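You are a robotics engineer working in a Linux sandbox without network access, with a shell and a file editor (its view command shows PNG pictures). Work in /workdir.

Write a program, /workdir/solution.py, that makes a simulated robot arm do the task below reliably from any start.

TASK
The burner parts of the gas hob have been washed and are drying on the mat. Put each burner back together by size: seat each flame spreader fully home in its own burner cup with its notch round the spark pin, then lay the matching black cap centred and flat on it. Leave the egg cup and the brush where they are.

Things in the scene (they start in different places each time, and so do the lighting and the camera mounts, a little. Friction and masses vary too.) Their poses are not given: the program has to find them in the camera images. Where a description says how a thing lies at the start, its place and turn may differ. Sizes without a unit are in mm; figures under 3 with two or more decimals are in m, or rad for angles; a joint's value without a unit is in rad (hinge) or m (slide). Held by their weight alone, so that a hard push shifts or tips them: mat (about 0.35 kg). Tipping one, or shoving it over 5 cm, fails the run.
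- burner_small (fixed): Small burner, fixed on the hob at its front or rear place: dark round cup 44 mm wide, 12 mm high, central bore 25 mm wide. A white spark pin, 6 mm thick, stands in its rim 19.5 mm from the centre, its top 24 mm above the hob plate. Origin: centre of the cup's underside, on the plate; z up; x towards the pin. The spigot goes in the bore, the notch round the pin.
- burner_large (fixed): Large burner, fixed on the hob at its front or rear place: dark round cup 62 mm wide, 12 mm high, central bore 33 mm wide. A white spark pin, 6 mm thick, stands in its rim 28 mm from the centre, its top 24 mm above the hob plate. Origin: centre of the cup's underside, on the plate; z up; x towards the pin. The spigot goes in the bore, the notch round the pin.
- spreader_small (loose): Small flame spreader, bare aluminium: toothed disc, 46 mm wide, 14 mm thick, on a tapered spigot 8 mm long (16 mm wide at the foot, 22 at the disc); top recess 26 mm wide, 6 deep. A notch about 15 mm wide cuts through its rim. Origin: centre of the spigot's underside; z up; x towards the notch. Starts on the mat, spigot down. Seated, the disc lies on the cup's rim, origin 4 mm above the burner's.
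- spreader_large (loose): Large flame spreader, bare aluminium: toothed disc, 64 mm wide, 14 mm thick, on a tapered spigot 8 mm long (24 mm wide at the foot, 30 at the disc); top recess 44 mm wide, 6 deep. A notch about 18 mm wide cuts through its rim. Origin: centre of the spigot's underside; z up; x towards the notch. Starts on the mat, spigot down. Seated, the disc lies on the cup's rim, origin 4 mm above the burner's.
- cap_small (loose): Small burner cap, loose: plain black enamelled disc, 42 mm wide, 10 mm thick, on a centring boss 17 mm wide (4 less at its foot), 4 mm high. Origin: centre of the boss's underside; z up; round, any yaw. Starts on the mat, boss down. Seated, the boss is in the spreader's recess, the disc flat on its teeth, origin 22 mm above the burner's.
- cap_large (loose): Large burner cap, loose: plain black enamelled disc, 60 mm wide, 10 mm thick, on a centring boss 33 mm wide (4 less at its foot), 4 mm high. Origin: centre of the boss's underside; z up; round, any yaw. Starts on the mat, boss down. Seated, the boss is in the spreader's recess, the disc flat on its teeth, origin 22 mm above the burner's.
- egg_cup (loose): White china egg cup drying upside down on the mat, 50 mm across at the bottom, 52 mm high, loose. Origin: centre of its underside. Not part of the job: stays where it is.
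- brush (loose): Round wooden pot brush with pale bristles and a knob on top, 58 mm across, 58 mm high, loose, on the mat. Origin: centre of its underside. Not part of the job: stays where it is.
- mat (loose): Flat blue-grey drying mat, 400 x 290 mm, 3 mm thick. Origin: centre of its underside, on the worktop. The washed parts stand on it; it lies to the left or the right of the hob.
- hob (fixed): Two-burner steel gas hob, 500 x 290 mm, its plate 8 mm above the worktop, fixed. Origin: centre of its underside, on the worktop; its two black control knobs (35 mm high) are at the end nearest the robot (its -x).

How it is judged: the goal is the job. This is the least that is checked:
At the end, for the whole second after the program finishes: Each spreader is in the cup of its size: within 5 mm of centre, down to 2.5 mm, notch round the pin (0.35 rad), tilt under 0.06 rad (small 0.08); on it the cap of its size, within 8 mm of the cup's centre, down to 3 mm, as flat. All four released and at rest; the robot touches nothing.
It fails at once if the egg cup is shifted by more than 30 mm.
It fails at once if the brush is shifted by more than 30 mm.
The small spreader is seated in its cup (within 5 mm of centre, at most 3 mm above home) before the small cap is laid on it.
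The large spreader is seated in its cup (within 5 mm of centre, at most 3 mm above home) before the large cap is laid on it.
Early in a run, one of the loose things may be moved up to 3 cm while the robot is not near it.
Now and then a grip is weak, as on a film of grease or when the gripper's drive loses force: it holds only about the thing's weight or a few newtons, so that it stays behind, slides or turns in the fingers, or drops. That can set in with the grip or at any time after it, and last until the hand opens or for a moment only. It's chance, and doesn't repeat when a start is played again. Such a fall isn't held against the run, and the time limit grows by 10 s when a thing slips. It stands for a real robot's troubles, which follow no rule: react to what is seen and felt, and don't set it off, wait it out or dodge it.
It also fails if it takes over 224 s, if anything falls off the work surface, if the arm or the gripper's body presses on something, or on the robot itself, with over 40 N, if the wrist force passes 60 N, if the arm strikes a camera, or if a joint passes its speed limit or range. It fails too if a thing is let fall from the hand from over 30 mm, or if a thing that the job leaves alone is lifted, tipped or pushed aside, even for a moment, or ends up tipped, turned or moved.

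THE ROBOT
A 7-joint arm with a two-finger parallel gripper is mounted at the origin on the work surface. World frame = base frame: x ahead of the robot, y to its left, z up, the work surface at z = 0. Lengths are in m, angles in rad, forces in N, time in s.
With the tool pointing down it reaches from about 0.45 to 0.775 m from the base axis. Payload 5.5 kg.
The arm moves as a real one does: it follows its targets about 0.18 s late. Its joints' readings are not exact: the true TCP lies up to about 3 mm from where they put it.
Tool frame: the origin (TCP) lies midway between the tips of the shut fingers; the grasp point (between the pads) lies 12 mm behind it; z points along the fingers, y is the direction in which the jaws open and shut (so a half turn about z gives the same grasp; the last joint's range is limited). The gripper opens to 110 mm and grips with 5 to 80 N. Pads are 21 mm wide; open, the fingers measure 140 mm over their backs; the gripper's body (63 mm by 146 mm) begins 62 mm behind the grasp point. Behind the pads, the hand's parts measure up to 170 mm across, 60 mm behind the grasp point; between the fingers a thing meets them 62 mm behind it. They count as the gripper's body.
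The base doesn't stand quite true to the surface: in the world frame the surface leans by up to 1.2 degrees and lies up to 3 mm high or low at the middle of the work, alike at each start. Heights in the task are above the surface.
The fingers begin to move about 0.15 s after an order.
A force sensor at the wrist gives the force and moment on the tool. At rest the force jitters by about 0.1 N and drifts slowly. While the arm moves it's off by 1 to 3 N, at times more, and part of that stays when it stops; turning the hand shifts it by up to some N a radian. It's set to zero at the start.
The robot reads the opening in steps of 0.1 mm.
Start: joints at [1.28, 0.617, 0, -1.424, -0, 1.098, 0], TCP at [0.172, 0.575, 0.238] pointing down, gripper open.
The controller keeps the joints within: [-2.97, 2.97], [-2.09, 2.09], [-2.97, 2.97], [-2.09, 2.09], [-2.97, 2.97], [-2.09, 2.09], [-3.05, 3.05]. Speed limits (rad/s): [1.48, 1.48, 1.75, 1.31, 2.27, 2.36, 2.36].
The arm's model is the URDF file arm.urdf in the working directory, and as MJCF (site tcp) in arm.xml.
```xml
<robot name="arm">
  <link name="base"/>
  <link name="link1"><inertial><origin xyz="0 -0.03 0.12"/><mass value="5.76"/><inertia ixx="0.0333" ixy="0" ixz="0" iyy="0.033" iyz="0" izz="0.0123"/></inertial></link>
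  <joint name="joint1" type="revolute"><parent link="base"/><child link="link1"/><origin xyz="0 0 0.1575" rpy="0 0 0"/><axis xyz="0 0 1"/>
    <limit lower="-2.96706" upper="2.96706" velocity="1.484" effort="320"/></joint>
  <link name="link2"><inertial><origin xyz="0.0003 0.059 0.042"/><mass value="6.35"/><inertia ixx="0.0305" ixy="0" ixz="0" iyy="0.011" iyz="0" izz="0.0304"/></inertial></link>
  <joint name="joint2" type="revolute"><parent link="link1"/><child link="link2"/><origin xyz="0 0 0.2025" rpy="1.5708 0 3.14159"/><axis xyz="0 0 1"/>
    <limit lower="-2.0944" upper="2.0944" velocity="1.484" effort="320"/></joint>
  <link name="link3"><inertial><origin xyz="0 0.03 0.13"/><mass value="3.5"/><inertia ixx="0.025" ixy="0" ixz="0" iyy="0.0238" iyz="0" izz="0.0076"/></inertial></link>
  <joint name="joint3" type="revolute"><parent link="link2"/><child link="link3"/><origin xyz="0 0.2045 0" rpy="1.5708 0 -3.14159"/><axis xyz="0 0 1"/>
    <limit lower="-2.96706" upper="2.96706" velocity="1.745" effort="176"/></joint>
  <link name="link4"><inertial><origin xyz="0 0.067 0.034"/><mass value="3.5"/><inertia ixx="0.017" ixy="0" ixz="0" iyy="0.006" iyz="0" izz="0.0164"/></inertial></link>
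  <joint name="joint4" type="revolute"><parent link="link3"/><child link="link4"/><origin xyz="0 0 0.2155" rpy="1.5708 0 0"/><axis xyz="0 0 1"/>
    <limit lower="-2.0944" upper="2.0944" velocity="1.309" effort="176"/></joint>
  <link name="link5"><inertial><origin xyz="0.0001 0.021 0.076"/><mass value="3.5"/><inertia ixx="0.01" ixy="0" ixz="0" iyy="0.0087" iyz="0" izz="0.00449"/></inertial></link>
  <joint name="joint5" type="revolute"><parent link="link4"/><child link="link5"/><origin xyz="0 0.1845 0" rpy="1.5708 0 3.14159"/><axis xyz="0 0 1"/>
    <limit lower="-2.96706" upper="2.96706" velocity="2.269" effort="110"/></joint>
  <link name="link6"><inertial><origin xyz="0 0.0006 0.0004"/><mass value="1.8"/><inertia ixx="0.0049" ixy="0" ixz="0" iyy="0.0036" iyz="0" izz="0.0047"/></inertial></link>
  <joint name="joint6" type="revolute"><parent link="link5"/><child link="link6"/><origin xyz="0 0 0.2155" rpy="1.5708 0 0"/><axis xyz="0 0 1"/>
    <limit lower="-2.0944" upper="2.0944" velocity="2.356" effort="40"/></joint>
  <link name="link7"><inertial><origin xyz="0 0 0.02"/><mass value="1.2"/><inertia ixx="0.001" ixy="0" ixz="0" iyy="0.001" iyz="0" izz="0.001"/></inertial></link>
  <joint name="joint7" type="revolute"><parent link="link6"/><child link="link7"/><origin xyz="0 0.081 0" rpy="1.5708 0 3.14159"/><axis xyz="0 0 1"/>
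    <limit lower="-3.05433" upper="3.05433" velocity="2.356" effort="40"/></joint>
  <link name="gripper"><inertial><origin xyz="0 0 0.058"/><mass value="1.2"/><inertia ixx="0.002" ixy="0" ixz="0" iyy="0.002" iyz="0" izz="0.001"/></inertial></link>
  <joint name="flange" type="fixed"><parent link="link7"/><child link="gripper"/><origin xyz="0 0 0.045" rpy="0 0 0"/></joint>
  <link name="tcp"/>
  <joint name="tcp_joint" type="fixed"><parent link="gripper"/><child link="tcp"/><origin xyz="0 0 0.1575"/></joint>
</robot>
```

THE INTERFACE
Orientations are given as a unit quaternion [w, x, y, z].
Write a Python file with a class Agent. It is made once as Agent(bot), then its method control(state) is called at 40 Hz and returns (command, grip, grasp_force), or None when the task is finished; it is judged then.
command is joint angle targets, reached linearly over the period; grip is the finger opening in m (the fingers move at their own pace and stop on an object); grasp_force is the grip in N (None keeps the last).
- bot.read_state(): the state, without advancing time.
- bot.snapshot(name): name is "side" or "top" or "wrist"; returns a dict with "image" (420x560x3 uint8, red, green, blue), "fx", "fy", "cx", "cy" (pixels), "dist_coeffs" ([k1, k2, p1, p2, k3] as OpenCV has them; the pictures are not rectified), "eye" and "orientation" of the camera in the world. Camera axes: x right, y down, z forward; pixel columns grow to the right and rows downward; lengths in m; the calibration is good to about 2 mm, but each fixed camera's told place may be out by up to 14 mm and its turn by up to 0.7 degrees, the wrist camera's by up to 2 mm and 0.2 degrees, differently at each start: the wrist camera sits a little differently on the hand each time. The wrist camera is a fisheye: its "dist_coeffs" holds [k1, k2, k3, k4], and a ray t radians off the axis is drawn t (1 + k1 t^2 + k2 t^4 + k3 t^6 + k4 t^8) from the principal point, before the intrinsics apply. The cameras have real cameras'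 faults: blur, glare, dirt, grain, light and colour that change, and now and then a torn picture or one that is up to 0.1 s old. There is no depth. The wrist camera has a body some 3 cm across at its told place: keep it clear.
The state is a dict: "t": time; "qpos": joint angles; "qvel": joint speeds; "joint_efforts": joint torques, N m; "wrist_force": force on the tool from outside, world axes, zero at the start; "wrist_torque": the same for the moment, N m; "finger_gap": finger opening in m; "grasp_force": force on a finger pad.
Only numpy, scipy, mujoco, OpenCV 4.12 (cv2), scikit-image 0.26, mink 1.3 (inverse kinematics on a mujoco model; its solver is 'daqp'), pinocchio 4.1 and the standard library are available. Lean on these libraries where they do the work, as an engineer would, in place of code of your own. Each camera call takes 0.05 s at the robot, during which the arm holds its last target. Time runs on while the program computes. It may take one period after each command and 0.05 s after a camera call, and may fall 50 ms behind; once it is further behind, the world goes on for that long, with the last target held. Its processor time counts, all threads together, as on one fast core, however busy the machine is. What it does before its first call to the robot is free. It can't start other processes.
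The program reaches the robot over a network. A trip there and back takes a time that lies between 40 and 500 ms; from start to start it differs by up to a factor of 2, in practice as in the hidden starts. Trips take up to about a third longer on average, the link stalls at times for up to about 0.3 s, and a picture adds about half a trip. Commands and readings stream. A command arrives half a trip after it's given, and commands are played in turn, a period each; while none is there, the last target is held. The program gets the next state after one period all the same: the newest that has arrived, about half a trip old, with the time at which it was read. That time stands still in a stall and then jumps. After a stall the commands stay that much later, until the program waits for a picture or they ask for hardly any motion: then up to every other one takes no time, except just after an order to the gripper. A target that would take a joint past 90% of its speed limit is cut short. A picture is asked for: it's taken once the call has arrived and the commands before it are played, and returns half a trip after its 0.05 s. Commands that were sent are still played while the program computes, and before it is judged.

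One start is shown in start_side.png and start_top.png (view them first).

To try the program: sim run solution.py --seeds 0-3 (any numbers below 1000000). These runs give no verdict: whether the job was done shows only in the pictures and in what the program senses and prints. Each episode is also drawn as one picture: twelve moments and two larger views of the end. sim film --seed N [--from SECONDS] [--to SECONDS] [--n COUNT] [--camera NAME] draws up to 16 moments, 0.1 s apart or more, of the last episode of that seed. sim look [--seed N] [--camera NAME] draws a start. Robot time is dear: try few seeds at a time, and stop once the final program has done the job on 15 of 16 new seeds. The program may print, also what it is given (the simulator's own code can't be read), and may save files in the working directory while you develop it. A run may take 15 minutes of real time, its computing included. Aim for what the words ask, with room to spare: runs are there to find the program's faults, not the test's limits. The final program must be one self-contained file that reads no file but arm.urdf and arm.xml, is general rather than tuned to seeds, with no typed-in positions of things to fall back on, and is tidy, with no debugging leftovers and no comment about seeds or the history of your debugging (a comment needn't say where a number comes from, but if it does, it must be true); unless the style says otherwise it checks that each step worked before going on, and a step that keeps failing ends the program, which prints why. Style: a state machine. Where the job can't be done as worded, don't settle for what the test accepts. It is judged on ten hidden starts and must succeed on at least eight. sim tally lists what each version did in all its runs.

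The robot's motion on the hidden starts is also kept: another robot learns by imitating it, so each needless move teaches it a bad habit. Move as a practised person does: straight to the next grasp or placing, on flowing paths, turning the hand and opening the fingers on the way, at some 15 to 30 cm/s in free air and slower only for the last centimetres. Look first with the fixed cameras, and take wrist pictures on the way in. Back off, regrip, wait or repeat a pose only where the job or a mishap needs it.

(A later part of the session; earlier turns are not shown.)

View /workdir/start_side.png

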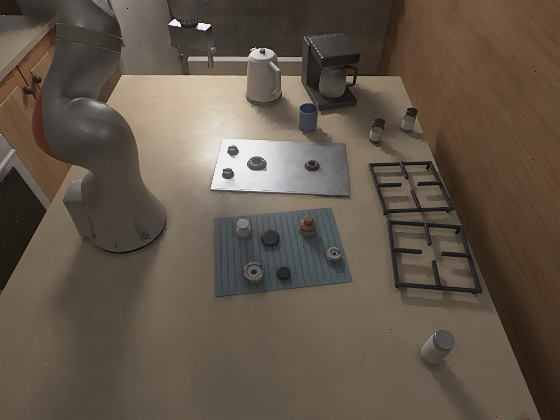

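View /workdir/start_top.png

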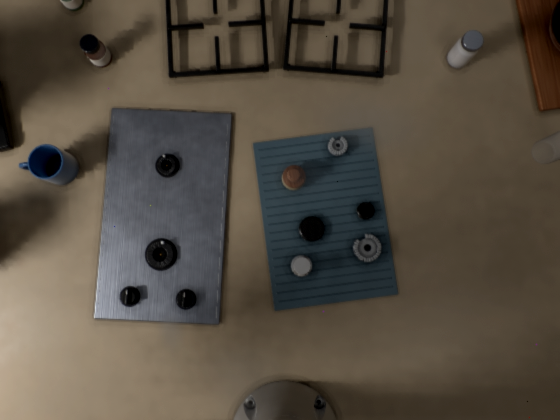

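```bash
cd /workdir && wc -l solution.py && sed -n 1,480p solution.py
```

```bash
cd /workdir && sed -n 481,1100p solution.py
```

```text
1231 solution.py
"""Put the two burners of a gas hob back together.

The top camera gives the layout. Every grasp and every placing is then aimed from one wrist
picture taken on the way in, by fitting the known rings of each round thing to the picture's
edges. The arm is stiff and its readings come late, so the fingertips are always kept clear of
everything, and the grip is light enough for a blocked part to slide in the pads.
"""
import os
from collections import deque, namedtuple
from dataclasses import dataclass, field
from enum import Enum, auto

import cv2
import mink
import mujoco
import numpy as np
from scipy.optimize import least_squares
from scipy.spatial.transform import Rotation

cv2.setNumThreads(1)

PERIOD = 0.025
UP = np.array([0.0, 0.0, 1.0])

# Scene
HOB_SIZE, HOB_TOP = (0.5, 0.29), 0.008
MAT_SIZE, MAT_TOP = (0.4, 0.29), 0.003
PIN_RADIUS, PIN_TOP = {"large": 0.028, "small": 0.0195}, 0.024
NOTCH_HALF_ANGLE = {"large": 0.358, "small": 0.432}
BOSS_FOOT_RADIUS = {"large": 0.0145, "small": 0.0065}
TEETH = {"large": 26, "small": 18}
SEAT_HEIGHT = {"spreader": 0.004, "cap": 0.018}     # a seated part's origin above that of the thing under it
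DISC_BOTTOM = {"spreader": 0.008, "cap": 0.004}     # the disc's underside above the part's origin
JOBS = ("spreader_large", "spreader_small", "cap_large", "cap_small")

# Hand
MAX_OPENING = 0.11
PAD_HALF_WIDTH = 0.0105
FINGER_THICKNESS = 0.015
BODY_ANGLE = 0.71           # the gripper's body hides the camera's rays beyond this angle from tool z
GRIP_FORCE = 12.0
JAW_ROOM = 0.007            # between an open pad and the part
TIP_CLEARANCE = 0.0025      # fingertips above whatever is under them
# Fingertips above a part's origin when they take it, and above its seated origin when they let go.
# The second is about the top of the seated rim: a part that slips during the last, unseen moments
# of the lowering falls into its seat, and the tips must not then press on it.
GRIP_HEIGHT = {"spreader": 0.016, "cap": 0.007}
RELEASE_HEIGHT = {"spreader": 0.021, "cap": 0.0105}
BLOCKED_FORCE = 8.0
MAX_OFF_NOTCH = 0.8         # between a spreader's notch and the hand's heading, to keep the pads off it
MAX_PITCH = 0.6             # a part turned further than this in the fingers is set down and taken afresh

# Motion
JOINT_SPEED = 0.7 * np.array([1.48, 1.48, 1.75, 1.31, 2.27, 2.36, 2.36])
WRIST_RANGE = 2.95          # largest angle between the hand's heading and the arm's bearing
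SHOULDER_HEIGHT, WRIST_TO_TCP = 0.36, 0.2835
MIN_REACH, MAX_REACH = 0.42, 0.80
CRUISE_HEIGHT = 0.085
FREE_SPEED, NEAR_SPEED, FINE_SPEED = 0.28, 0.16, 0.04
BLEND_TIME = 0.5
SETTLE_TIME = 0.25

SIDESTEP = 0.015            # a picture is retaken this far aside, in case of glare or dirt
MAX_PICKS = 5
MAX_SEARCHES = 6
MAX_PICTURES = 3


# ---------------------------------------------------------------------------------------------
# Models of the things

# A ring is a circle that shows as an edge. `dark` is 1 where its inside is the darker side, -1
# where it is the lighter and 0 where either may be. `side` is FAR or NEAR where only the half
# away from or towards the camera is an outline.
Ring = namedtuple("Ring", "radius height dark side")
FAR, ALL, NEAR = -1, 0, 1

# `radius` and `height` bound the thing; `colour` is the mix of red, green and blue in which it stands out.
Shape = namedtuple("Shape", "radius height colour rings")
RED, GREEN, BLUE, WARM = (1, 0, 0), (0, 1, 0), (0, 0, 1), (1.5, 0, -1.2)


def spreader_shape(radius, seen, hole):
    return Shape(radius, 0.022, RED, (Ring(seen, 0.022, 0, ALL), Ring(seen, 0.008, 0, NEAR),
                                      Ring(seen - 0.0081, 0.022, 0, ALL), Ring(hole, 0.016, 1, ALL)))


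def cap_shape(radius, seen):
    return Shape(radius, 0.014, BLUE, (Ring(seen, 0.011, 1, FAR), Ring(seen, 0.004, 1, NEAR)))


SHAPES = {
    "spreader_large": spreader_shape(0.032, 0.0311, 0.0086),
    "spreader_small": spreader_shape(0.023, 0.0220, 0.0051),
    "cap_large": cap_shape(0.030, 0.02935),
    "cap_small": cap_shape(0.021, 0.02028),
    "burner_large": Shape(0.031, 0.012, GREEN, (Ring(0.038, 0.0005, 1, ALL),)),
    "burner_small": Shape(0.022, 0.012, GREEN, (Ring(0.029, 0.0005, 1, ALL),)),
    "egg_cup": Shape(0.025, 0.052, WARM, (Ring(0.025, 0.0, -1, NEAR), Ring(0.019, 0.052, -1, FAR))),
    "brush": Shape(0.029, 0.058, WARM, (Ring(0.029, 0.0, -1, NEAR), Ring(0.028, 0.02, -1, ALL))),
    "knob": Shape(0.024, 0.035, GREEN, (Ring(0.0235, 0.005, 1, ALL),)),
}


@dataclass
class Thing:
    name: str
    pos: np.ndarray
    axis: np.ndarray = field(default_factory=UP.copy)
    yaw: float = 0.0            # direction of a spreader's notch or of a burner's pin
    seated: bool = False
    fallen: bool = False        # no longer known to stand level
    picks: int = 0
    searches: int = 0

    @property
    def shape(self):
        return SHAPES[self.name]

    @property
    def kind(self):
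        return self.name.split("_")[0]

    @property
    def size(self):
        return self.name.split("_")[1]


@dataclass
class Rectangle:
    centre: np.ndarray
    angle: float
    size: tuple

    def contains(self, xy, margin=0.0):
        offset = xy - self.centre
        along, across = offset @ direction(self.angle)[:2], offset @ direction(self.angle + np.pi / 2)[:2]
        return (abs(along) < self.size[0] / 2 + margin) & (abs(across) < self.size[1] / 2 + margin)


class Surface:
    """Running estimate of the worktop's plane, from the heights at which things are seen."""

    def __init__(self):
        self.information = np.diag(1 / np.array([0.004, 0.02, 0.02]) ** 2)
        self.evidence = np.zeros(3)

    @staticmethod
    def terms(pos):
        return np.array([1.0, pos[0] - (MIN_REACH + MAX_REACH) / 2, pos[1]])

    def add(self, pos, height, sigma):
        row = self.terms(pos) / sigma
        self.information += np.outer(row, row)
        self.evidence += row * height / sigma

    def height(self, pos):
        return self.terms(pos) @ np.linalg.solve(self.information, self.evidence)


# ---------------------------------------------------------------------------------------------
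# Geometry

def wrap(angle):
    return (angle + np.pi) % (2 * np.pi) - np.pi


def direction(angle):
    angle = np.asarray(angle, float)
    return np.stack([np.cos(angle), np.sin(angle), np.zeros_like(angle)], -1)


def unit(v):
    return v / (np.linalg.norm(v, axis=-1, keepdims=True) + 1e-12)


def distance(a, b):
    """Horizontal distance."""
    return np.linalg.norm(np.asarray(a)[..., :2] - np.asarray(b)[..., :2], axis=-1)


def tilt(axis):
    return float(np.arccos(np.clip(axis[2], -1, 1)))


def frame(axis):
    """The smallest rotation that turns z into `axis`."""
    return Rotation.from_rotvec(unit(np.cross(UP, axis)) * tilt(axis)).as_matrix()


def tool_rotation(heading, pitch=0.0):
    """Tool pointing down with its camera towards `heading`, then pitched about the jaws' axis."""
    return Rotation.from_euler("ZY", [heading, np.pi + pitch]).as_matrix()


# ---------------------------------------------------------------------------------------------
# Vision

class View:
    """A picture with its camera model. `clear` marks the pixels that the hand does not hide."""

    def __init__(self, shot):
        self.image = shot["image"].astype(np.float32)
        self.eye = np.array(shot["eye"], float)
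        self.rotation = Rotation.from_quat(shot["orientation"], scalar_first=True).as_matrix()
        self.focal = np.array([shot["fx"], shot["fy"]])
        self.centre = np.array([shot["cx"], shot["cy"]])
        self.coeffs = np.array(shot["dist_coeffs"], float)
        self.clear = np.zeros(self.image.shape[:2], np.uint8)
        self.clear[4:-4, 4:-4] = 1
        self._gradients = {}

    def project(self, points):
        p = (points - self.eye) @ self.rotation
        k = self.coeffs
        if len(k) == 4:
            r = np.hypot(p[..., 0], p[..., 1]) + 1e-12
            t = np.arctan2(r, p[..., 2])
            t2 = t * t
            xy = p[..., :2] * (t * (1 + t2 * (k[0] + t2 * (k[1] + t2 * (k[2] + t2 * k[3])))) / r)[..., None]
        else:
            xy = p[..., :2] / p[..., 2:]
            r2 = (xy * xy).sum(-1, keepdims=True)
            xy = (xy * (1 + r2 * (k[0] + r2 * (k[1] + r2 * k[4]))) + r2 * k[[3, 2]]
                  + 2 * xy * (xy @ k[[3, 2]])[..., None])
        return xy * self.focal + self.centre

    @staticmethod
    def lookup(image, pixels, interpolation=cv2.INTER_LINEAR):
        grid = np.asarray(pixels, np.float32).reshape(-1, pixels.shape[-2], 2)
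        values = cv2.remap(image, grid, None, interpolation, borderMode=cv2.BORDER_REPLICATE)
        return values.reshape(pixels.shape[:-1] + image.shape[2:])

    def colours(self, points):
        return self.lookup(self.image, self.project(points))

    def visible(self, pixels):
        return self.lookup(self.clear, pixels, cv2.INTER_NEAREST) > 0

    def hide(self, points):
        """Mark the convex outline of `points` as hidden."""
        cv2.fillConvexPoly(self.clear, cv2.convexHull(self.project(points).round().astype(np.int32)), 0)

    def gradient(self, colour):
        """Image gradient scaled to nearly unit length at every clear edge, however it is lit."""
        if colour not in self._gradients:
            log = cv2.GaussianBlur(np.log(self.image + 8) @ np.float32(colour), (0, 0), 1.3)
            g = np.dstack([cv2.Sobel(log, -1, 1, 0), cv2.Sobel(log, -1, 0, 1)]) / 8
            self._gradients[colour] = g / (np.hypot(g[..., 0], g[..., 1]) + 0.03)[..., None]
        return self._gradients[colour]


class WristView(View):
    """A wrist picture, with the hand's pose when it was taken and the hand's outline hidden."""

    def __init__(self, shot, mount, gap):
        super().__init__(shot)
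        self.gap = gap
        self.tool_rotation = self.rotation @ mount.rotation.T
        self.tcp = self.eye - self.tool_rotation @ mount.told
        self.eye = self.to_world(mount.told + mount.error)
        for side in (-1, 1):
            self.hide(self.to_world(np.array([
                [x * (PAD_HALF_WIDTH + 0.001), side * (gap / 2 + y), z] for x in (-1, 1)
                for y in (-0.001, FINGER_THICKNESS + 0.001) for z in (0.001, -0.03, -0.07)])))
        edge = self.eye + self.tool_rotation @ [np.sin(BODY_ANGLE), 0, np.cos(BODY_ANGLE)]
        self.clear[int(self.project(edge)[1]):] = 0

    def to_world(self, points):
        return self.tcp + points @ self.tool_rotation.T


# Points on a model's edges, with the direction along each edge and the one out of the thing.
Edges = namedtuple("Edges", "points along outward dark")
# `support` is the share of the edges in view that the picture bears out, `seen` the share in view.
Fit = namedtuple("Fit", "pos axis support seen")
RING_DIRECTIONS = direction(np.linspace(0, 2 * np.pi, 60, endpoint=False))
LEANING_AXES = [UP, *unit(UP + 0.4 * direction(np.arange(8) * np.pi / 4))]


def outline(view, shape, pos, axis):
    """The edges of a round thing that the camera can see, relative to the thing's origin."""
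    radial = RING_DIRECTIONS @ frame(axis).T
    rows = []
    for ring in shape.rings:
        points = radial * ring.radius + axis * ring.height
        keep = ((view.eye - pos - points) * radial).sum(1) * ring.side >= 0
        rows.append((points[keep], np.cross(axis, radial[keep]), radial[keep], np.full(keep.sum(), ring.dark)))
    return Edges(*map(np.concatenate, zip(*rows)))


def project_edges(view, edges, pos):
    """Pixels of the edge points and the outward normals there."""
    points = pos + edges.points
    pixels = view.project(points)
    normals = unit(view.project(points + 1e-4 * edges.along) - pixels) @ [[0, 1], [-1, 0]]
    outward = view.project(points + 1e-4 * edges.outward) - pixels
    return pixels, normals * np.sign((normals * outward).sum(1, keepdims=True))


def nearest_edges(view, colour, pixels, normals, dark, reach):
    """The strongest edge within `reach` pixels along each normal: its pixel and its contrast."""
    steps = np.arange(-reach - 1, reach + 1.01, 0.25)
    profiles = view.lookup(view.image, pixels[:, None] + normals[:, None] * steps[:, None], cv2.INTER_CUBIC)
    change = profiles[:, 4:] - profiles[:, :-4]
    signed = (change @ np.array(colour) + change.mean(2)) / 2 * dark[:, None]
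    slope = np.where(dark[:, None] == 0, np.sqrt((change ** 2).mean(2)), signed)
    rows, best = np.arange(len(pixels)), slope[:, 2:-2].argmax(1) + 2
    before, peak, after = (slope[rows, best + i] for i in (-2, 0, 2))
    shift = steps[best + 2] + 0.5 * np.clip((after - before) / (2 * np.maximum(2 * peak - before - after, 1e-6)), -1, 1)
    return pixels + normals * shift[:, None], np.maximum(peak, 0) / (profiles.mean((1, 2)) + 8)


def disc_grid(radius, step):
    ticks = np.arange(-int(radius / step), int(radius / step) + 1) * step
    grid = np.stack(np.meshgrid(ticks, ticks, [0.0]), -1).reshape(-1, 3)
    return grid[np.linalg.norm(grid, axis=1) <= radius]


def search(view, shape, places, axis):
    """Of `places`, the one where the thing's outline matches the picture best: (score, place)."""
    middle = places.mean(0)
    edges = outline(view, shape, middle, axis)
    normals = project_edges(view, edges, middle)[1]
    pixels = view.project(places[:, None] + edges.points)
    gradient, visible = view.lookup(view.gradient(shape.colour), pixels), view.visible(pixels)
    across = gradient[..., 0] * normals[:, 0] + gradient[..., 1] * normals[:, 1]
    along = gradient[..., 0] * normals[:, 1] - gradient[..., 1] * normals[:, 0]
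    match = np.where(edges.dark == 0, abs(across), across * edges.dark) - 0.7 * abs(along)
    scores = (match * visible).sum(1) / np.maximum(visible.sum(1), 0.6 * len(normals))
    return float(scores.max()), places[scores.argmax()]


def refine(view, shape, pos, axis, height_sigma, tilt_sigma):
    """Fit a round thing's place and axis to the picture, held near the given height and axis."""
    start, basis = np.array(pos), frame(axis)
    priors = np.array([0.05, 0.05, height_sigma, tilt_sigma, tilt_sigma])
    x = np.zeros(5)

    def pose(x):
        return start + x[:3] * priors[:3], basis @ unit(np.r_[x[3:] * tilt_sigma, 1.0])

    for reach in (4, 2.5, 2):
        pos, axis = pose(x)
        edges = outline(view, shape, pos, axis)
        pixels, normals = project_edges(view, edges, pos)
        visible = view.visible(pixels)
        if visible.sum() < 12:
            return Fit(pos, axis, 0.0, 0.0)
        found, contrast = nearest_edges(view, shape.colour, pixels, normals, edges.dark, reach)
        weights = visible * np.clip(contrast / (np.median(contrast[visible]) + 1e-6), 0, 1)

        def misfit(x):
            new_pos, new_axis = pose(x)
            points = edges.points + np.cross(np.cross(axis, new_axis), edges.points)
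            return ((view.project(new_pos + points) - found) * normals).sum(1)

        for _ in range(2):
            robust = weights / np.hypot(1, misfit(x) / (0.25 * reach))
            x = least_squares(lambda x: np.r_[misfit(x) * robust, x], x, method="lm", max_nfev=14).x
    agrees = np.exp(-(misfit(x) / 1.2) ** 2) * (contrast > 0.04)
    strayed = abs(x[2]) > 4
    return Fit(*pose(x), 0.0 if strayed else agrees[visible].mean(), visible.mean())


def fit_leaning(view, shape, centres, axes, height_sigma):
    """Fit a disc whose middle is at one of `centres`. Its axis is the first of `axes`, unless a
    fit started from one of the others is clearly better."""
    starts = [(*search(view, shape, centres - axis * shape.height / 2, axis), axis) for axis in axes]
    expected = refine(view, shape, *starts[0][1:], height_sigma, 0.015)
    starts.sort(key=lambda start: -start[0])
    other = max((refine(view, shape, *start[1:], height_sigma, 0.15) for start in starts[:3]),
                key=lambda fit: fit.support)
    differs = other.axis @ expected.axis < np.cos(0.08) and other.support > expected.support + 0.03
    return other if differs else expected


def fit_raised(view, shape, rough):
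    """Fit a disc that looks to be at `rough`, but may lean any way and be somewhat higher or lower."""
    ray = (view.eye - rough) / (view.eye - rough)[2]
    centres = np.vstack([rough + shape.height / 2 * UP + disc_grid(0.008, 0.002) + lift * ray
                         for lift in (-0.005, 0.002, 0.009)])
    return fit_leaning(view, shape, centres, LEANING_AXES, 0.004)


def notch_yaw(view, spreader, pos, axis):
    """Direction of the gap in a spreader's ring of teeth."""
    angles = np.radians(np.arange(0, 360, 2))
    radial = direction(angles) @ frame(axis).T
    radii = spreader.shape.radius - np.array([0.003, 0.005, 0.007])
    points = pos + axis * spreader.shape.height + radii[:, None, None] * radial
    visible = view.visible(view.project(points)).all(0)
    colours = np.log(view.colours(points) + 8).mean(0)
    change = colours - np.median(colours[visible], 0)
    unlike = np.linalg.norm(change, axis=1) + 3 * abs(change[:, 0] - change[:, 2])
    unlike = np.median([np.roll(unlike, i) for i in range(-3, 4)], 0) * visible
    apart = abs(wrap(angles[:, None] - angles))
    half = NOTCH_HALF_ANGLE[spreader.size]
    level = ((apart < half) @ unlike).max() / (apart[0] < half).sum()
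    scores = np.clip((half - apart) / 0.1 + 0.5, 0, 1) @ np.minimum(unlike, 0.7 * level)
    notch = radial[scores.argmax()]
    return float(np.arctan2(notch[1], notch[0]))


def sharpen_yaw(view, spreader, pos, axis, yaw):
    """Correct a notch's direction by a little, from the slots between the teeth and the notch's own edges."""
    half, teeth, radius = NOTCH_HALF_ANGLE[spreader.size], TEETH[spreader.size], spreader.shape.radius
    tooth = 2 * (np.pi - half) / teeth
    turns = np.linspace(-0.25, 0.25, 51)

    def brightness(angles, line):
        radial = direction(yaw + turns[:, None] + angles) @ frame(axis).T
        points = np.array([pos + axis * height + (radius - inset) * radial for inset, height in line])
        return np.log(view.colours(points).mean((0, 3)) + 8)

    slots, on_top = half + tooth * np.arange(teeth + 1), [(0.002, 0.022), (0.003, 0.022), (0.004, 0.022)]
    left, middle, right = (brightness(slots + shift * tooth, on_top) for shift in (-0.3, 0, 0.3))
    depth = np.clip(np.minimum(left, right) - middle, -0.15, 0.15)
    scores = depth[:, 1:-1].sum(1) - depth[:, [0, -1]].clip(0).sum(1) - 0.4 * abs(turns)
    corner = [(0.0009, 0.011), (0.0009, 0.014), (0.0009, 0.017)]
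    foot = [(0.002, 0.008), (0.004, 0.008), (0.006, 0.008)]
    for line in (corner, foot):
        before, after = (brightness(np.array([-half, half]) + shift / radius, line) for shift in (-0.0009, 0.0009))
        scores += np.minimum(abs(after - before), 0.2).sum(1)
    return yaw + turns[scores.argmax()]


def pin_yaw(view, burner, pos):
    """Direction of the white pin on a burner's dark rim, and how much brighter than the rim it is."""
    angles = np.radians(np.arange(0, 360, 1.0))
    radial = direction(angles) * PIN_RADIUS[burner.size]
    points = pos + radial + np.array([0.019, 0.021, 0.023])[:, None, None] * UP
    brightness = view.colours(points).mean(2).min(0) * view.visible(view.project(points)).all(0)
    arc = abs(wrap(angles[:, None] - angles)) * PIN_RADIUS[burner.size]
    on, beside = arc < 0.003, (arc > 0.005) & (arc < 0.009)
    scores = on @ brightness / on[0].sum() - beside @ brightness / beside[0].sum()
    return float(wrap(angles[scores.argmax()])), scores.max() / (np.median(brightness) + 8)


def shows_boss(view, cap):
    """Whether a cap lies upside down, with its boss in view."""
    boss = Shape(0, 0, GREEN, (Ring(BOSS_FOOT_RADIUS[cap.size], 0.017, 0, ALL),))
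    return search(view, boss, cap.pos + disc_grid(0.002, 0.0005), cap.axis)[0] > 0.28


class Mount:
    """Where the wrist camera sits on the hand: as told, and its error as the fingers show it."""

    def __init__(self, shot, tcp, rotation):
        self.told = rotation.T @ (shot["eye"] - tcp)
        self.rotation = rotation.T @ Rotation.from_quat(shot["orientation"], scalar_first=True).as_matrix()
        self.error = np.zeros(3)
        self.estimates = []

    def calibrate(self, view):
        """Fit the edges of the open fingers, whose places on the hand are known."""
        x, y, z = np.eye(3)
        rows = []
        for side in (-1, 1):
            corner = np.array([-PAD_HALF_WIDTH, side * view.gap / 2, 0.0])
            for s in np.linspace(0.003, 0.019, 10):
                rows += [(corner + side * 0.003 * y - s * z, z, side * y, 1),       # pad against finger
                         (corner + s * x, x, z, 1),                                 # end of the pad
                         (corner + side * (0.0025 + s / 2) * y, y, z, 0)]           # end of the finger
        *vectors, dark = map(np.array, zip(*rows))
        edges = Edges(*(v @ view.tool_rotation.T for v in vectors), dark)
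        shift = np.zeros(3)
        for reach in (6, 4, 2, 2):
            pixels, normals = project_edges(view, edges, view.to_world(shift))
            found, _ = nearest_edges(view, GREEN, pixels, normals, dark, reach)

            def misfit(shift):
                return ((view.project(view.to_world(shift) + edges.points) - found) * normals).sum(1)

            shift = least_squares(lambda s: np.r_[misfit(s), s / 0.003], shift,
                                  loss="cauchy", f_scale=0.2 * reach, x_scale=1e-3, max_nfev=8).x
        error = self.error - shift
        if (abs(misfit(shift)) < 0.8).mean() > 0.7 and np.linalg.norm(error) < 0.006:
            self.estimates.append(error)
            self.error = np.median(self.estimates, 0)
```

```text
            view.eye = view.to_world(self.told + self.error)


class Overview:
    """The top camera's picture redrawn as a plan of the arm's side of the worktop."""

    STEP = 0.0025

    def __init__(self, view):
        self.xy = np.stack(np.meshgrid(np.arange(0.18, 1.02, self.STEP), np.arange(-0.6, 0.6, self.STEP),
                                       indexing="ij"), -1)
        self.log = np.log(view.colours(np.dstack([self.xy, np.full(self.xy.shape[:2], 0.012)])) + 6)

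    def rectangle(self, channel, size, max_angle):
        """The rectangle of this size whose four sides all enclose higher values of `channel`."""
        step = 2 * self.STEP
        image = cv2.GaussianBlur(channel, (0, 0), 1.2)[::2, ::2]
        rows, columns = image.shape
        a, b = (round(side / step / 2) for side in size)
        best_score, best = -np.inf, None
        for degrees in np.arange(-max_angle, max_angle + 1, 2.5):
            turn = cv2.getRotationMatrix2D((columns / 2, rows / 2), -degrees, 1)
            turned = cv2.warpAffine(image, turn, (columns, rows), borderMode=cv2.BORDER_REPLICATE)
            gx = cv2.blur(np.clip(cv2.Sobel(turned, -1, 0, 1) / 8, -0.04, 0.04), (2 * b - 3, 1))
            gy = cv2.blur(np.clip(cv2.Sobel(turned, -1, 1, 0) / 8, -0.04, 0.04), (1, 2 * a - 3))
            sides = np.array([gx[:-2 * a, b:-b], -gx[2 * a:, b:-b], gy[a:-a, :-2 * b], -gy[a:-a, 2 * b:]])
            scores = sides.mean(0) + sides.min(0)
            i, j = np.unravel_index(scores.argmax(), scores.shape)
            if scores[i, j] > best_score:
                column, row = cv2.invertAffineTransform(turn) @ [j + b, i + a, 1]
                best_score = scores[i, j]
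                best = Rectangle(self.xy[0, 0] + step * np.array([row, column]), np.radians(degrees), size)
        return best

    def _kernel(self, inner, outer):
        n = int(outer / self.STEP) + 2
        offsets = np.mgrid[-n:n + 1, -n:n + 1] * self.STEP
        r = np.hypot(*offsets)
        weights = np.clip((outer - r) / self.STEP + 0.5, 0, 1) * np.clip((r - inner) / self.STEP + 0.5, 0, 1)
        return weights / weights.sum(), offsets / (r + 1e-9)

    def mean(self, channel, inner, outer):
        """Mean of `channel` over the annulus round each place."""
        return cv2.filter2D(channel, -1, self._kernel(inner, outer)[0])

    def dark_disc(self, channel, radius):
        """How well each place is the centre of a dark disc (negative: of a light one)."""
        gx, gy = cv2.Sobel(channel, -1, 0, 1) / 8, cv2.Sobel(channel, -1, 1, 0) / 8
        strength = np.hypot(gx, gy) + 0.03
        weights, radial = self._kernel(radius - self.STEP / 2, radius + self.STEP / 2)
        return sum(cv2.filter2D(g / strength, -1, weights * r) for g, r in zip((gx, gy), radial))

    def take(self, scores, free):
        """The best free place and its score; its surroundings are then no longer free."""
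        index = np.unravel_index(np.where(free, scores, -np.inf).argmax(), scores.shape)
        free &= distance(self.xy, self.xy[index]) > 0.045
        return self.xy[index], scores[index]


class Scene:
    """What is known of the hob, the mat and the things on them."""

    def __init__(self, view):
        self.surface = Surface()
        self.aligned = False
        self.overview = plan = Overview(view)
        red, green, blue = (plan.log[..., c].copy() for c in range(3))
        grey, teal = plan.log.mean(2), (green + blue) / 2 - red
        self.hob = plan.rectangle(blue - red, HOB_SIZE, 20)
        teal[self.hob.contains(plan.xy, 0.004)] = np.median(teal)
        self.mat = plan.rectangle(teal, MAT_SIZE, 45)

        free = self.hob.contains(plan.xy, -0.025)
        found = {"burner_large": plan.take(plan.dark_disc(grey, 0.038), free)}
        scores = np.maximum(plan.dark_disc(grey, 0.0235), plan.dark_disc(grey, 0.028))
        *knobs, found["burner_small"] = sorted((plan.take(scores, free) for _ in range(3)), key=lambda f: f[0][0])
        free = self.mat.contains(plan.xy)
        for name, scores in (
                ("brush", plan.mean(red - blue, 0, 0.024) - np.median((red - blue)[free])),
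                ("cap_large", plan.dark_disc(grey, 0.030)),
                ("cap_small", plan.dark_disc(grey, 0.021)),
                ("egg_cup", plan.mean(red, 0, 0.018) - plan.mean(red, 0.036, 0.045)
                 + plan.mean(red, 0, 0.005) - plan.mean(red, 0.008, 0.018)),
                ("spreader_large", -plan.dark_disc(red, 0.032)),
                ("spreader_small", -plan.dark_disc(red, 0.023))):
            found[name] = plan.take(scores, free)
        self.doubtful = [name for name, (_, score) in found.items() if score < 0.3]
        self.things = {name: Thing(name, self.on_support(xy)) for name, (xy, _) in found.items()}
        self.knobs = [Thing("knob", self.on_support(xy)) for xy, _ in knobs]

        for thing in self.things.values():
            thing.pos = search(view, thing.shape, thing.pos + disc_grid(0.015, 0.001), UP)[1]
            if thing.kind == "spreader":
                thing.yaw = notch_yaw(view, thing, thing.pos, UP)
            elif thing.kind == "burner":
                thing.yaw = pin_yaw(view, thing, thing.pos)[0]

    def support(self, pos):
        """Height above the worktop of what lies on it at `pos`."""
        return HOB_TOP if self.hob.contains(pos[:2]) else MAT_TOP if self.mat.contains(pos[:2], 0.01) else 0.0

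    def on_support(self, pos):
        return np.array([pos[0], pos[1], self.surface.height(pos) + self.support(pos)])

    def above(self, pos, height=CRUISE_HEIGHT):
        return np.array([pos[0], pos[1], self.surface.height(pos) + height])

    def seat(self, part):
        """Where the part's origin belongs."""
        under = self.things[("burner_" if part.kind == "spreader" else "spreader_") + part.size]
        return under.pos + SEAT_HEIGHT[part.kind] * UP

    def others(self, part):
        return [thing for thing in [*self.things.values(), *self.knobs] if thing is not part]

    def obstacles(self, part):
        """Upright cylinders (foot, radius, height) round everything but `part`."""
        for thing in self.others(part):
            yield thing.pos, thing.shape.radius, thing.shape.height + thing.shape.radius * np.sin(tilt(thing.axis))
            if thing.kind == "burner":
                yield thing.pos + PIN_RADIUS[thing.size] * direction(thing.yaw), 0.003, PIN_TOP

    def may_lean(self, part, pos):
        """Whether a part at `pos` could rest on another thing or on the hob's edge."""
        reach = part.shape.radius + 0.008
        return (self.hob.contains(pos[:2], reach) != self.hob.contains(pos[:2], -reach)
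                or any(distance(pos, foot) < reach + radius for foot, radius, _ in self.obstacles(part)))

    def update(self, places):
        """Take in the places, by name, found in a wrist picture.

        The first ones also show the top camera's error, which is taken out of the whole layout.
        """
        if not self.aligned:
            offset = np.median([place - self.things[name].pos for name, place in places.items()], 0)[:2]
            for thing in self.others(None):
                thing.pos = thing.pos + [*offset, 0]
            self.hob.centre, self.mat.centre = self.hob.centre + offset, self.mat.centre + offset
            self.aligned = True
        for name, place in places.items():
            self.things[name].pos = place


# ---------------------------------------------------------------------------------------------
# Motion

class Arm:
    """Streams joint targets along straight legs, blended by a moving average.

    A pose is (x, y, z, heading, pitch); see tool_rotation.
    """

    def __init__(self, qpos):
        folder = os.path.dirname(os.path.abspath(__file__))
        path = "arm.xml" if os.path.exists("arm.xml") else os.path.join(folder, "arm.xml")
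        self.model = mujoco.MjModel.from_xml_path(path)
        self.model.jnt_range[:] *= 0.99
        self.configuration = mink.Configuration(self.model)
        self.reach_task = mink.FrameTask("tcp", "site", position_cost=1.0, orientation_cost=0.05)
        self.elbow_task = mink.PostureTask(self.model, cost=[0, 0, 0.05, 0, 0, 0, 0])
        self.elbow_task.set_target(np.zeros(7))
        self.limits = [mink.ConfigurationLimit(self.model)]
        weights = np.hanning(round(BLEND_TIME / PERIOD) + 2)[1:-1]
        self.weights = weights / weights.sum()
        self.window = deque([np.array(qpos)] * len(weights), len(weights))
        self.queue = deque()
        self.halt()

    def locate(self, qpos):
        """The TCP's place and the tool's rotation at these joint angles."""
        self.configuration.update(np.array(qpos))
        pose = self.configuration.get_transform_frame_to_world("tcp", "site")
        return pose.translation(), pose.rotation().as_matrix()

    def halt(self):
        """Drop what is left of the route and stay at the last target given."""
        self.qpos = self.weights @ np.array(self.window)
        self.window.extend([self.qpos] * len(self.window))
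        self.queue.clear()
        tcp, rotation = self.locate(self.qpos)
        rough = self.qpos[0] - self.qpos[6]
        heading = rough + wrap(np.arctan2(-rotation[0, 1], rotation[1, 1]) - rough)
        self.pose = np.r_[tcp, heading, np.arcsin(rotation[2, 0])]

    def _solve(self, pose):
        rotation = mink.SO3.from_matrix(tool_rotation(pose[3], pose[4]))
        self.reach_task.set_target(mink.SE3.from_rotation_and_translation(rotation, pose[:3]))
        for _ in range(2):
            step = mink.solve_ik(self.configuration, [self.reach_task, self.elbow_task], 1.0, "daqp",
                                 damping=1e-7, limits=self.limits)
            self.configuration.integrate_inplace(step, 1.0)
        return self.configuration.q.copy()

    def go(self, pos, speed, heading=None, pitch=0.0):
        """Add a leg to the route. It bows outwards where a straight one would pass too near the base."""
        start, goal = self.pose, np.r_[pos, self.pose[3] if heading is None else heading, pitch]
        change = goal - start
        count = int(max(np.linalg.norm(change[:3]) / 0.02, abs(change[3:]).max() / 0.2)) + 1
        share = np.linspace(0, 1, count + 1)
        poses = start + share[:, None] * change
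        radii, arch = np.hypot(poses[:, 0], poses[:, 1]), 4 * share * (1 - share)
        bow = np.max((min(MIN_REACH, radii[0], radii[-1]) - radii) / (arch + 1e-6), initial=0)
        poses[:, :2] *= (1 + bow * arch / radii)[:, None]
        self.configuration.update(self.qpos)
        joints = np.array([self.qpos] + [self._solve(pose) for pose in poses[1:]])
        durations = np.maximum(np.linalg.norm(np.diff(poses[:, :3], axis=0), axis=1) / speed,
                               (abs(np.diff(joints, axis=0)) / JOINT_SPEED).max(1))
        times = np.r_[0, np.cumsum(durations)]
        ticks = np.linspace(0, times[-1], int(times[-1] / PERIOD) + 2)[1:]
        self.queue.extend(np.column_stack([np.interp(ticks, times, joint) for joint in joints.T]))
        self.pose, self.qpos = goal, joints[-1]

    @property
    def moving(self):
        return bool(self.queue) or not np.array_equal(self.window[0], self.window[-1])

    def step(self):
        self.window.append(self.queue.popleft() if self.queue else self.window[-1])
        return self.weights @ np.array(self.window)

    def reaches(self, pos, heading, pitch):
        """Whether the TCP can be at each `pos` so turned, with the elbow neither straight nor fully bent."""
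        wrist = pos - WRIST_TO_TCP * tool_rotation(heading, pitch)[:, 2]
        span = np.linalg.norm(wrist - SHOULDER_HEIGHT * UP, axis=-1)
        return (span > MIN_REACH) & (span < MAX_REACH)

    @staticmethod
    def reachable_heading(heading, pos):
        """`heading`, give or take full turns, as near as the last joint allows at `pos`."""
        bearing = np.arctan2(pos[1], pos[0])
        return bearing + np.clip(wrap(heading - bearing), -WRIST_RANGE, WRIST_RANGE)


# ---------------------------------------------------------------------------------------------
# The job

class State(Enum):
    SURVEY = auto()
    CHOOSE = auto()
    APPROACH = auto()
    GRASP = auto()
    CARRY = auto()
    AIM = auto()
    LOWER = auto()
    SET_DOWN = auto()
    SEARCH = auto()
    INSPECT = auto()
    DONE = auto()


class Failure(Exception):
    """A step cannot be made to work."""


class Slip(Exception):
    """The part has left the fingers."""


class Hold(namedtuple("Hold", "pos axis yaw")):
    """A held part's origin and axis in the tool frame, and its notch's angle from the hand's heading."""

    @property
    def pitch(self):
        """The pitch of the hand at which the part is level."""
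        return np.arctan2(self.axis[0], -self.axis[2])


class Agent:
    """A state machine. Each state is a generator that yields once a period and returns the next state."""

    def __init__(self, bot):
        self.bot = bot
        self.state = bot.read_state()
        self.arm = Arm(self.state["qpos"])
        self.home = self.arm.pose.copy()
        self.opening = self.opening_goal = MAX_OPENING
        self.empty_gap = 0.0
        self.scene = self.mount = None
        self.part = None            # the part in work
        self.hold = None            # how it sits in the hand, while it does
        self.felt = deque(maxlen=400)       # recent readings of the upward force on the hand
        self.machine = self.run()

    def control(self, state):
        self.state = state
        self.felt.append(state["wrist_force"][2])
        if next(self.machine, State.DONE) is State.DONE:
            return None
        self.opening += np.clip(self.opening_goal - self.opening, -0.1 * PERIOD, 0.1 * PERIOD)
        return self.arm.step(), self.opening, GRIP_FORCE

    def run(self):
        handlers = {
            State.SURVEY: self.survey, State.CHOOSE: self.choose, State.APPROACH: self.approach,
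            State.GRASP: self.grasp, State.CARRY: self.carry, State.AIM: self.aim, State.LOWER: self.lower,
            State.SET_DOWN: self.set_down, State.SEARCH: self.seek, State.INSPECT: self.inspect,
        }
        current = State.SURVEY
        while current is not State.DONE:
            try:
                current = yield from handlers[current]()
            except Slip:
                current = self.note_slip()
            except Failure as failure:
                self.report(f"stopped in {current.name}: {failure}")
                self.arm.halt()
                self.hold = None
                yield from self.finish_move()
                return
        self.report("both burners are assembled")

    def report(self, text):
        print(f"{self.state['t']:6.1f} s  {text}")

    # -- States ---------------------------------------------------------------------------------

    def survey(self):
        """Find everything with the top camera, and check the wrist camera against the fingers."""
< truncated lines 319-325 >
...e(f"the top camera does not show {', '.join(self.scene.doubtful)}")
        shot = self.bot.snapshot("wrist")
        self.mount = Mount(shot, *self.arm.locate(self.state["qpos"]))
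        self.mount.calibrate(WristView(shot, self.mount, self.state["finger_gap"]))
        return State.CHOOSE

    def choose(self):
        """Take up the next part that is not in its place, spreaders before caps."""
        waiting = [self.scene.things[name] for name in JOBS if not self.scene.things[name].seated]
        yield from ()
        if not waiting:
            return State.INSPECT
        self.part = min(waiting, key=lambda part: (part.kind == "cap", distance(part.pos, self.arm.pose)))
        return State.APPROACH

    def approach(self):
        """Come over the part with the hand turned and opened for it, and measure where it stands."""
        part = self.part
        for attempt in range(MAX_PICTURES):
            heading = self.plan_grasp()[1]
            self.arm.go(self.scene.above(part.pos - attempt * SIDESTEP * direction(heading)), FREE_SPEED, heading)
            yield from self.open_on_the_way(2 * (part.shape.radius + JAW_ROOM))
            view = yield from self.look()
            self.mount.calibrate(view)
            fit = self.find_fallen(view, 0.04) if part.fallen else self.find_standing(view, part, 0.055)
            if fit:
                self.take_fit(view, fit)
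                if part.fallen and part.kind == "cap" and shows_boss(view, part):
                    raise Failure(f"{part.name} has landed upside down")
                if fit.seen > 0.75:
                    return State.GRASP
        return State.SEARCH

    def grasp(self):
        """Go down round the part and close the fingers on its rim."""
        part = self.part
        part.picks += 1
        if part.picks > MAX_PICKS:
            raise Failure(f"{part.name} is still not in place after {MAX_PICKS} grasps")
        tcp, heading, room = self.plan_grasp()
        if not room:
            raise Failure(f"there is no room for the fingers round {part.name}")
        far = distance(tcp, self.arm.pose) > 0.008 or abs(heading - self.arm.pose[3]) > 0.3
        self.arm.go(self.scene.above(tcp, CRUISE_HEIGHT - (0.012 if far else 0.03)), NEAR_SPEED, heading)
        self.arm.go(tcp + 0.008 * UP, NEAR_SPEED)
        self.arm.go(tcp, FINE_SPEED)
        yield from self.finish_move()
        self.squeeze(2 * part.shape.radius - 0.01)
        yield from self.wait_until(lambda: self.state["grasp_force"] > 1.0, 1.5)
        if abs(self.state["finger_gap"] - 2 * part.shape.radius) > 0.005:
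            self.report(f"the fingers did not close on the rim of {part.name}")
            yield from self.let_go()
            return State.SEARCH
        rotation = tool_rotation(heading)
        self.hold = Hold(rotation.T @ (part.pos - tcp), rotation.T @ part.axis, wrap(part.yaw - heading))
        return State.CARRY

    def carry(self):
        """Lift the part and bring it to just short of its burner, which is then in view beside it."""
        self.arm.go(self.scene.above(self.arm.pose), FREE_SPEED)
        if self.part.kind == "spreader" and abs(self.hold.yaw) > MAX_OFF_NOTCH:
            self.report(f"the notch of {self.part.name} lies too near a finger")
            return State.SET_DOWN
        heading = self.placing_heading()
        self.arm.go(self.viewpoint(heading), FREE_SPEED, heading)
        yield from self.finish_move()
        return State.AIM

    def aim(self):
        """Measure, in one picture, the part in the hand and the place where it goes."""
        part = self.part
        for attempt in range(MAX_PICTURES):
            if attempt > 0:
                place = self.viewpoint(self.arm.pose[3])
                self.arm.go(place + attempt * SIDESTEP * unit((place - self.burner.pos) * [1, 1, 0]), NEAR_SPEED)
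            view = yield from self.look()
            measured = self.measure_hold(view)
            lean = tilt(-self.hold.axis)
            if lean > MAX_PITCH or (lean > 0.15 and not self.arm.reaches(self.burner.pos, self.arm.pose[3], self.hold.pitch)):
                self.report(f"{part.name} has turned in the fingers")
                return State.SET_DOWN
            ready = self.measure_burner(view) if part.kind == "spreader" else self.is_seated(view, self.spreader)
            if ready and (measured or attempt > 0):
                return State.LOWER
        if part.kind == "spreader":
            self.report(f"{self.burner.name} is not made out")
        else:
            self.report(f"{self.spreader.name} is not seated")
        return State.SET_DOWN

    def lower(self):
        """Lower the part into its seat, feeling for anything in the way, and let go."""
        part, hold = self.part, self.hold
        heading, pitch = self.placing_heading(), hold.pitch
        home = self.scene.seat(part)
        tcp = home - tool_rotation(heading, pitch) @ hold.pos
        tips = home[2] + RELEASE_HEIGHT[part.kind] + PAD_HALF_WIDTH * abs(np.sin(pitch))
        tcp[2] = max(tips, tcp[2] + 0.0015)
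        self.arm.go(tcp + (0.03 if part.kind == "spreader" else 0.022) * UP, NEAR_SPEED, heading, pitch)
        self.arm.go(tcp + 0.012 * UP, NEAR_SPEED / 2, heading, pitch)
        self.arm.go(tcp, FINE_SPEED, heading, pitch)
        self.squeeze(self.state["finger_gap"] - 0.002)
        self.felt.clear()
        yield from self.finish_move()
        yield from self.wait_until(lambda: False, 0.1)
        yield from self.let_go()
        part.pos, part.axis, part.yaw = home, UP, self.burner.yaw
        if any(force > self.felt[0] + BLOCKED_FORCE for force in self.felt):
            self.report(f"{part.name} met resistance above its seat")
            return State.SEARCH
        part.seated, part.fallen = True, False
        self.report(f"{part.name} placed")
        return State.CHOOSE

    def set_down(self):
        """Stand the part level on a free spot, to take it afresh later."""
        part, hold = self.part, self.hold
        pitch = np.clip(hold.pitch, -MAX_PITCH, MAX_PITCH)
        spot = self.free_spot(pitch)
        heading = self.arm.reachable_heading(self.arm.pose[3], spot)
        rotation = tool_rotation(heading, pitch)
        lean = tilt(rotation @ hold.axis)
        rim_below_origin = part.shape.radius * np.sin(lean) - DISC_BOTTOM[part.kind] * np.cos(lean)
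        tcp = spot + (max(rim_below_origin, 0) + 0.002) * UP - rotation @ hold.pos
        tcp[2] = max(tcp[2], spot[2] + RELEASE_HEIGHT[part.kind] + PAD_HALF_WIDTH * abs(np.sin(pitch)))
        self.arm.go(self.scene.above(tcp), FREE_SPEED, heading, pitch)
        self.arm.go(tcp + 0.012 * UP, NEAR_SPEED, heading, pitch)
        self.arm.go(tcp, FINE_SPEED, heading, pitch)
        yield from self.finish_move()
        yield from self.let_go()
        part.pos, part.axis, part.yaw, part.fallen = spot, UP, heading + hold.yaw, True
        if part.kind == "cap" and not self.spreader.seated:
            self.part = self.spreader
            return State.SEARCH
        return State.APPROACH

    def seek(self):
        """Look for a part that is not where it should be: near by at first, then from the top camera."""
        part = self.part
        part.seated, part.fallen = False, True
        part.searches += 1
        if part.searches > MAX_SEARCHES:
            raise Failure(f"{part.name} has been lost {MAX_SEARCHES} times")
        for attempt in range(MAX_PICTURES):
            if attempt > 0:
                yield from self.find_from_above()
            heading = self.arm.reachable_heading(self.arm.pose[3], part.pos)
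            self.arm.go(self.camera_over(part.pos, heading, 0.11), FREE_SPEED, heading)
            yield from self.open_on_the_way(MAX_OPENING)
            view = yield from self.look()
            if distance(part.pos, self.burner.pos) < 0.12 and self.is_seated(view, part):
                self.report(f"{part.name} lies in its seat")
                return State.CHOOSE
            fit = self.find_fallen(view, 0.11)
            if fit is None:
                continue
            self.take_fit(view, fit)
            if np.hypot(*part.pos[:2]) > MAX_REACH:
                raise Failure(f"{part.name} lies out of reach")
            return State.APPROACH
        raise Failure(f"{part.name} is nowhere to be seen the right way up")

    def inspect(self):
        """Rise until both burners are in view ahead of the fingers, and check the caps."""
        caps = [self.scene.things[name] for name in JOBS if name.startswith("cap")]
        heading = self.arm.pose[3]
        middle = np.mean([cap.pos for cap in caps], 0)
        for attempt in range(MAX_PICTURES):
            self.arm.go(self.camera_over(middle, heading, 0.14 - attempt * SIDESTEP), FREE_SPEED)
            yield from self.open_on_the_way(MAX_OPENING)
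            view = yield from self.look()
            caps = [cap for cap in caps if not self.is_seated(view, cap)]
            if not caps:
                return State.DONE
            middle = np.mean([cap.pos for cap in caps], 0)
        self.part = caps[0]
        self.report(f"{self.part.name} is not seated")
        return State.SEARCH

    def note_slip(self):
        self.report(f"{self.part.name} slipped from the fingers")
        self.part.pos = self.scene.on_support(self.tcp)
        self.hold = None
        self.arm.halt()
        self.opening = self.opening_goal = 2 * (self.part.shape.radius + JAW_ROOM)
        if self.arm.pose[2] < self.scene.above(self.arm.pose)[2] - 0.005:
            self.arm.go(self.scene.above(self.arm.pose), NEAR_SPEED)
        return State.SEARCH

    # -- Acting ---------------------------------------------------------------------------------

    @property
    def tcp(self):
        return self.arm.locate(self.state["qpos"])[0]

    @property
    def burner(self):
        return self.scene.things["burner_" + self.part.size]

    @property
    def spreader(self):
        return self.scene.things["spreader_" + self.part.size]

    def wait_until(self, condition, timeout):
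        """Let periods pass until the condition holds or the time is up, watching the grip meanwhile."""
        for _ in range(round(timeout / PERIOD)):
            if self.hold is not None and self.state["finger_gap"] < self.empty_gap:
                raise Slip
            if condition():
                return
            yield

    def finish_move(self):
        yield from self.wait_until(lambda: not self.arm.moving, 60.0)

    def squeeze(self, opening):
        """Order an opening narrower than the part. The fingers reach it only if the part is gone."""
        self.opening_goal, self.empty_gap = opening, opening + 0.0006

    def open_on_the_way(self, opening):
        """Set the fingers for what comes next, once they have risen clear of what was let go."""
        yield from self.wait_until(lambda: self.tcp[2] > self.scene.above(self.tcp)[2] - 0.025, 3.0)
        self.opening_goal = opening

    def look(self):
        """Take a wrist picture at the end of the route."""
        yield from self.finish_move()
        yield from self.wait_until(lambda: False, SETTLE_TIME)
        shot = self.bot.snapshot("wrist")
        self.state = self.bot.read_state()
        yield from self.finish_move()
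        return WristView(shot, self.mount, self.state["finger_gap"])

    def let_go(self):
        """Open the fingers and, once they are seen to be open, start upwards."""
        width = 2 * self.part.shape.radius
        self.opening, self.opening_goal = width, width + 2 * JAW_ROOM
        yield from self.wait_until(lambda: self.state["finger_gap"] > width + JAW_ROOM / 2, 3.0)
        if self.state["finger_gap"] <= width + JAW_ROOM / 2:
            raise Failure("the fingers do not open")
        self.hold = None
        self.arm.go(self.scene.above(self.arm.pose), FREE_SPEED, pitch=self.arm.pose[4])

    # -- Planning -------------------------------------------------------------------------------

    def plan_grasp(self):
        """The TCP's place and heading for taking the part, and whether the fingers have room there."""
        part, scene = self.part, self.scene
        centre = part.pos + part.axis * GRIP_HEIGHT[part.kind]
        bearing = np.arctan2(centre[1], centre[0])
        headings = bearing + np.linspace(-WRIST_RANGE, WRIST_RANGE, 297)
        ahead, aside = direction(headings), direction(headings + np.pi / 2)
        sweep = JAW_ROOM + FINGER_THICKNESS
        middle = part.shape.radius + sweep / 2

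        lowest = max(centre[2] - 0.012 * np.sin(tilt(part.axis)), scene.on_support(centre)[2] + 0.004)
        highest = max(lowest, centre[2] + TIP_CLEARANCE)
        tips = np.full(len(headings), lowest)
        for side in (-1, 1):
            over_hob = scene.hob.contains((centre + side * middle * aside)[:, :2], 0.02)
            tips[over_hob] = max(lowest, scene.surface.height(centre) + HOB_TOP + TIP_CLEARANCE)
        room = np.full(len(headings), np.inf)
        for pos, radius, height in scene.obstacles(part):
            offset, top = pos - centre, pos[2] + height + TIP_CLEARANCE
            gap = np.hypot(np.maximum(abs(ahead @ offset) - PAD_HALF_WIDTH, 0),
                           np.maximum(abs(abs(aside @ offset) - middle) - sweep / 2, 0)) - radius
            if top > highest:
                room = np.minimum(room, gap)
            else:
                tips = np.where(gap < 0.004, np.maximum(tips, top), tips)

        cost = 0.25 * abs(headings - self.arm.pose[3]) + 8 * abs(aside @ part.axis) + 300 * (tips - lowest)
        cost += 80 * np.maximum(0.016 - room, 0) + 100 * (room < 0.002)
        if part.kind == "spreader":
            off_notch = abs(wrap(headings - part.yaw))
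            cost += np.where(off_notch < MAX_OFF_NOTCH, 0.6 * off_notch, 6)
        else:
            cost += 0.1 * abs(headings - bearing)
        best = cost.argmin()
        return np.r_[centre[:2], tips[best]], headings[best], room[best] > 0

    def placing_heading(self):
        heading = self.burner.yaw - self.hold.yaw if self.part.kind == "spreader" else self.arm.pose[3]
        return self.arm.reachable_heading(heading, self.burner.pos)

    def viewpoint(self, heading):
        """The place beside the burner, least out of the way, from which the camera sees it past the held part."""
        burner = self.burner
        places = self.scene.above(burner.pos) + disc_grid(0.11, 0.005)
        eye = tool_rotation(heading) @ self.mount.told
        scale = (places[0, 2] + eye[2] - burner.pos[2]) / (eye[2] - 0.005)
        shadow = places + (1 - scale) * eye
        ahead = (burner.pos - places) @ direction(heading)
        usable = ((distance(shadow, burner.pos) > scale * self.part.shape.radius + burner.shape.radius + 0.012)
                  & (distance(places, burner.pos) > self.part.shape.radius + burner.shape.radius) & (ahead > 0.005))
        detour = distance(places, self.arm.pose) + 2 * distance(places, burner.pos)
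```

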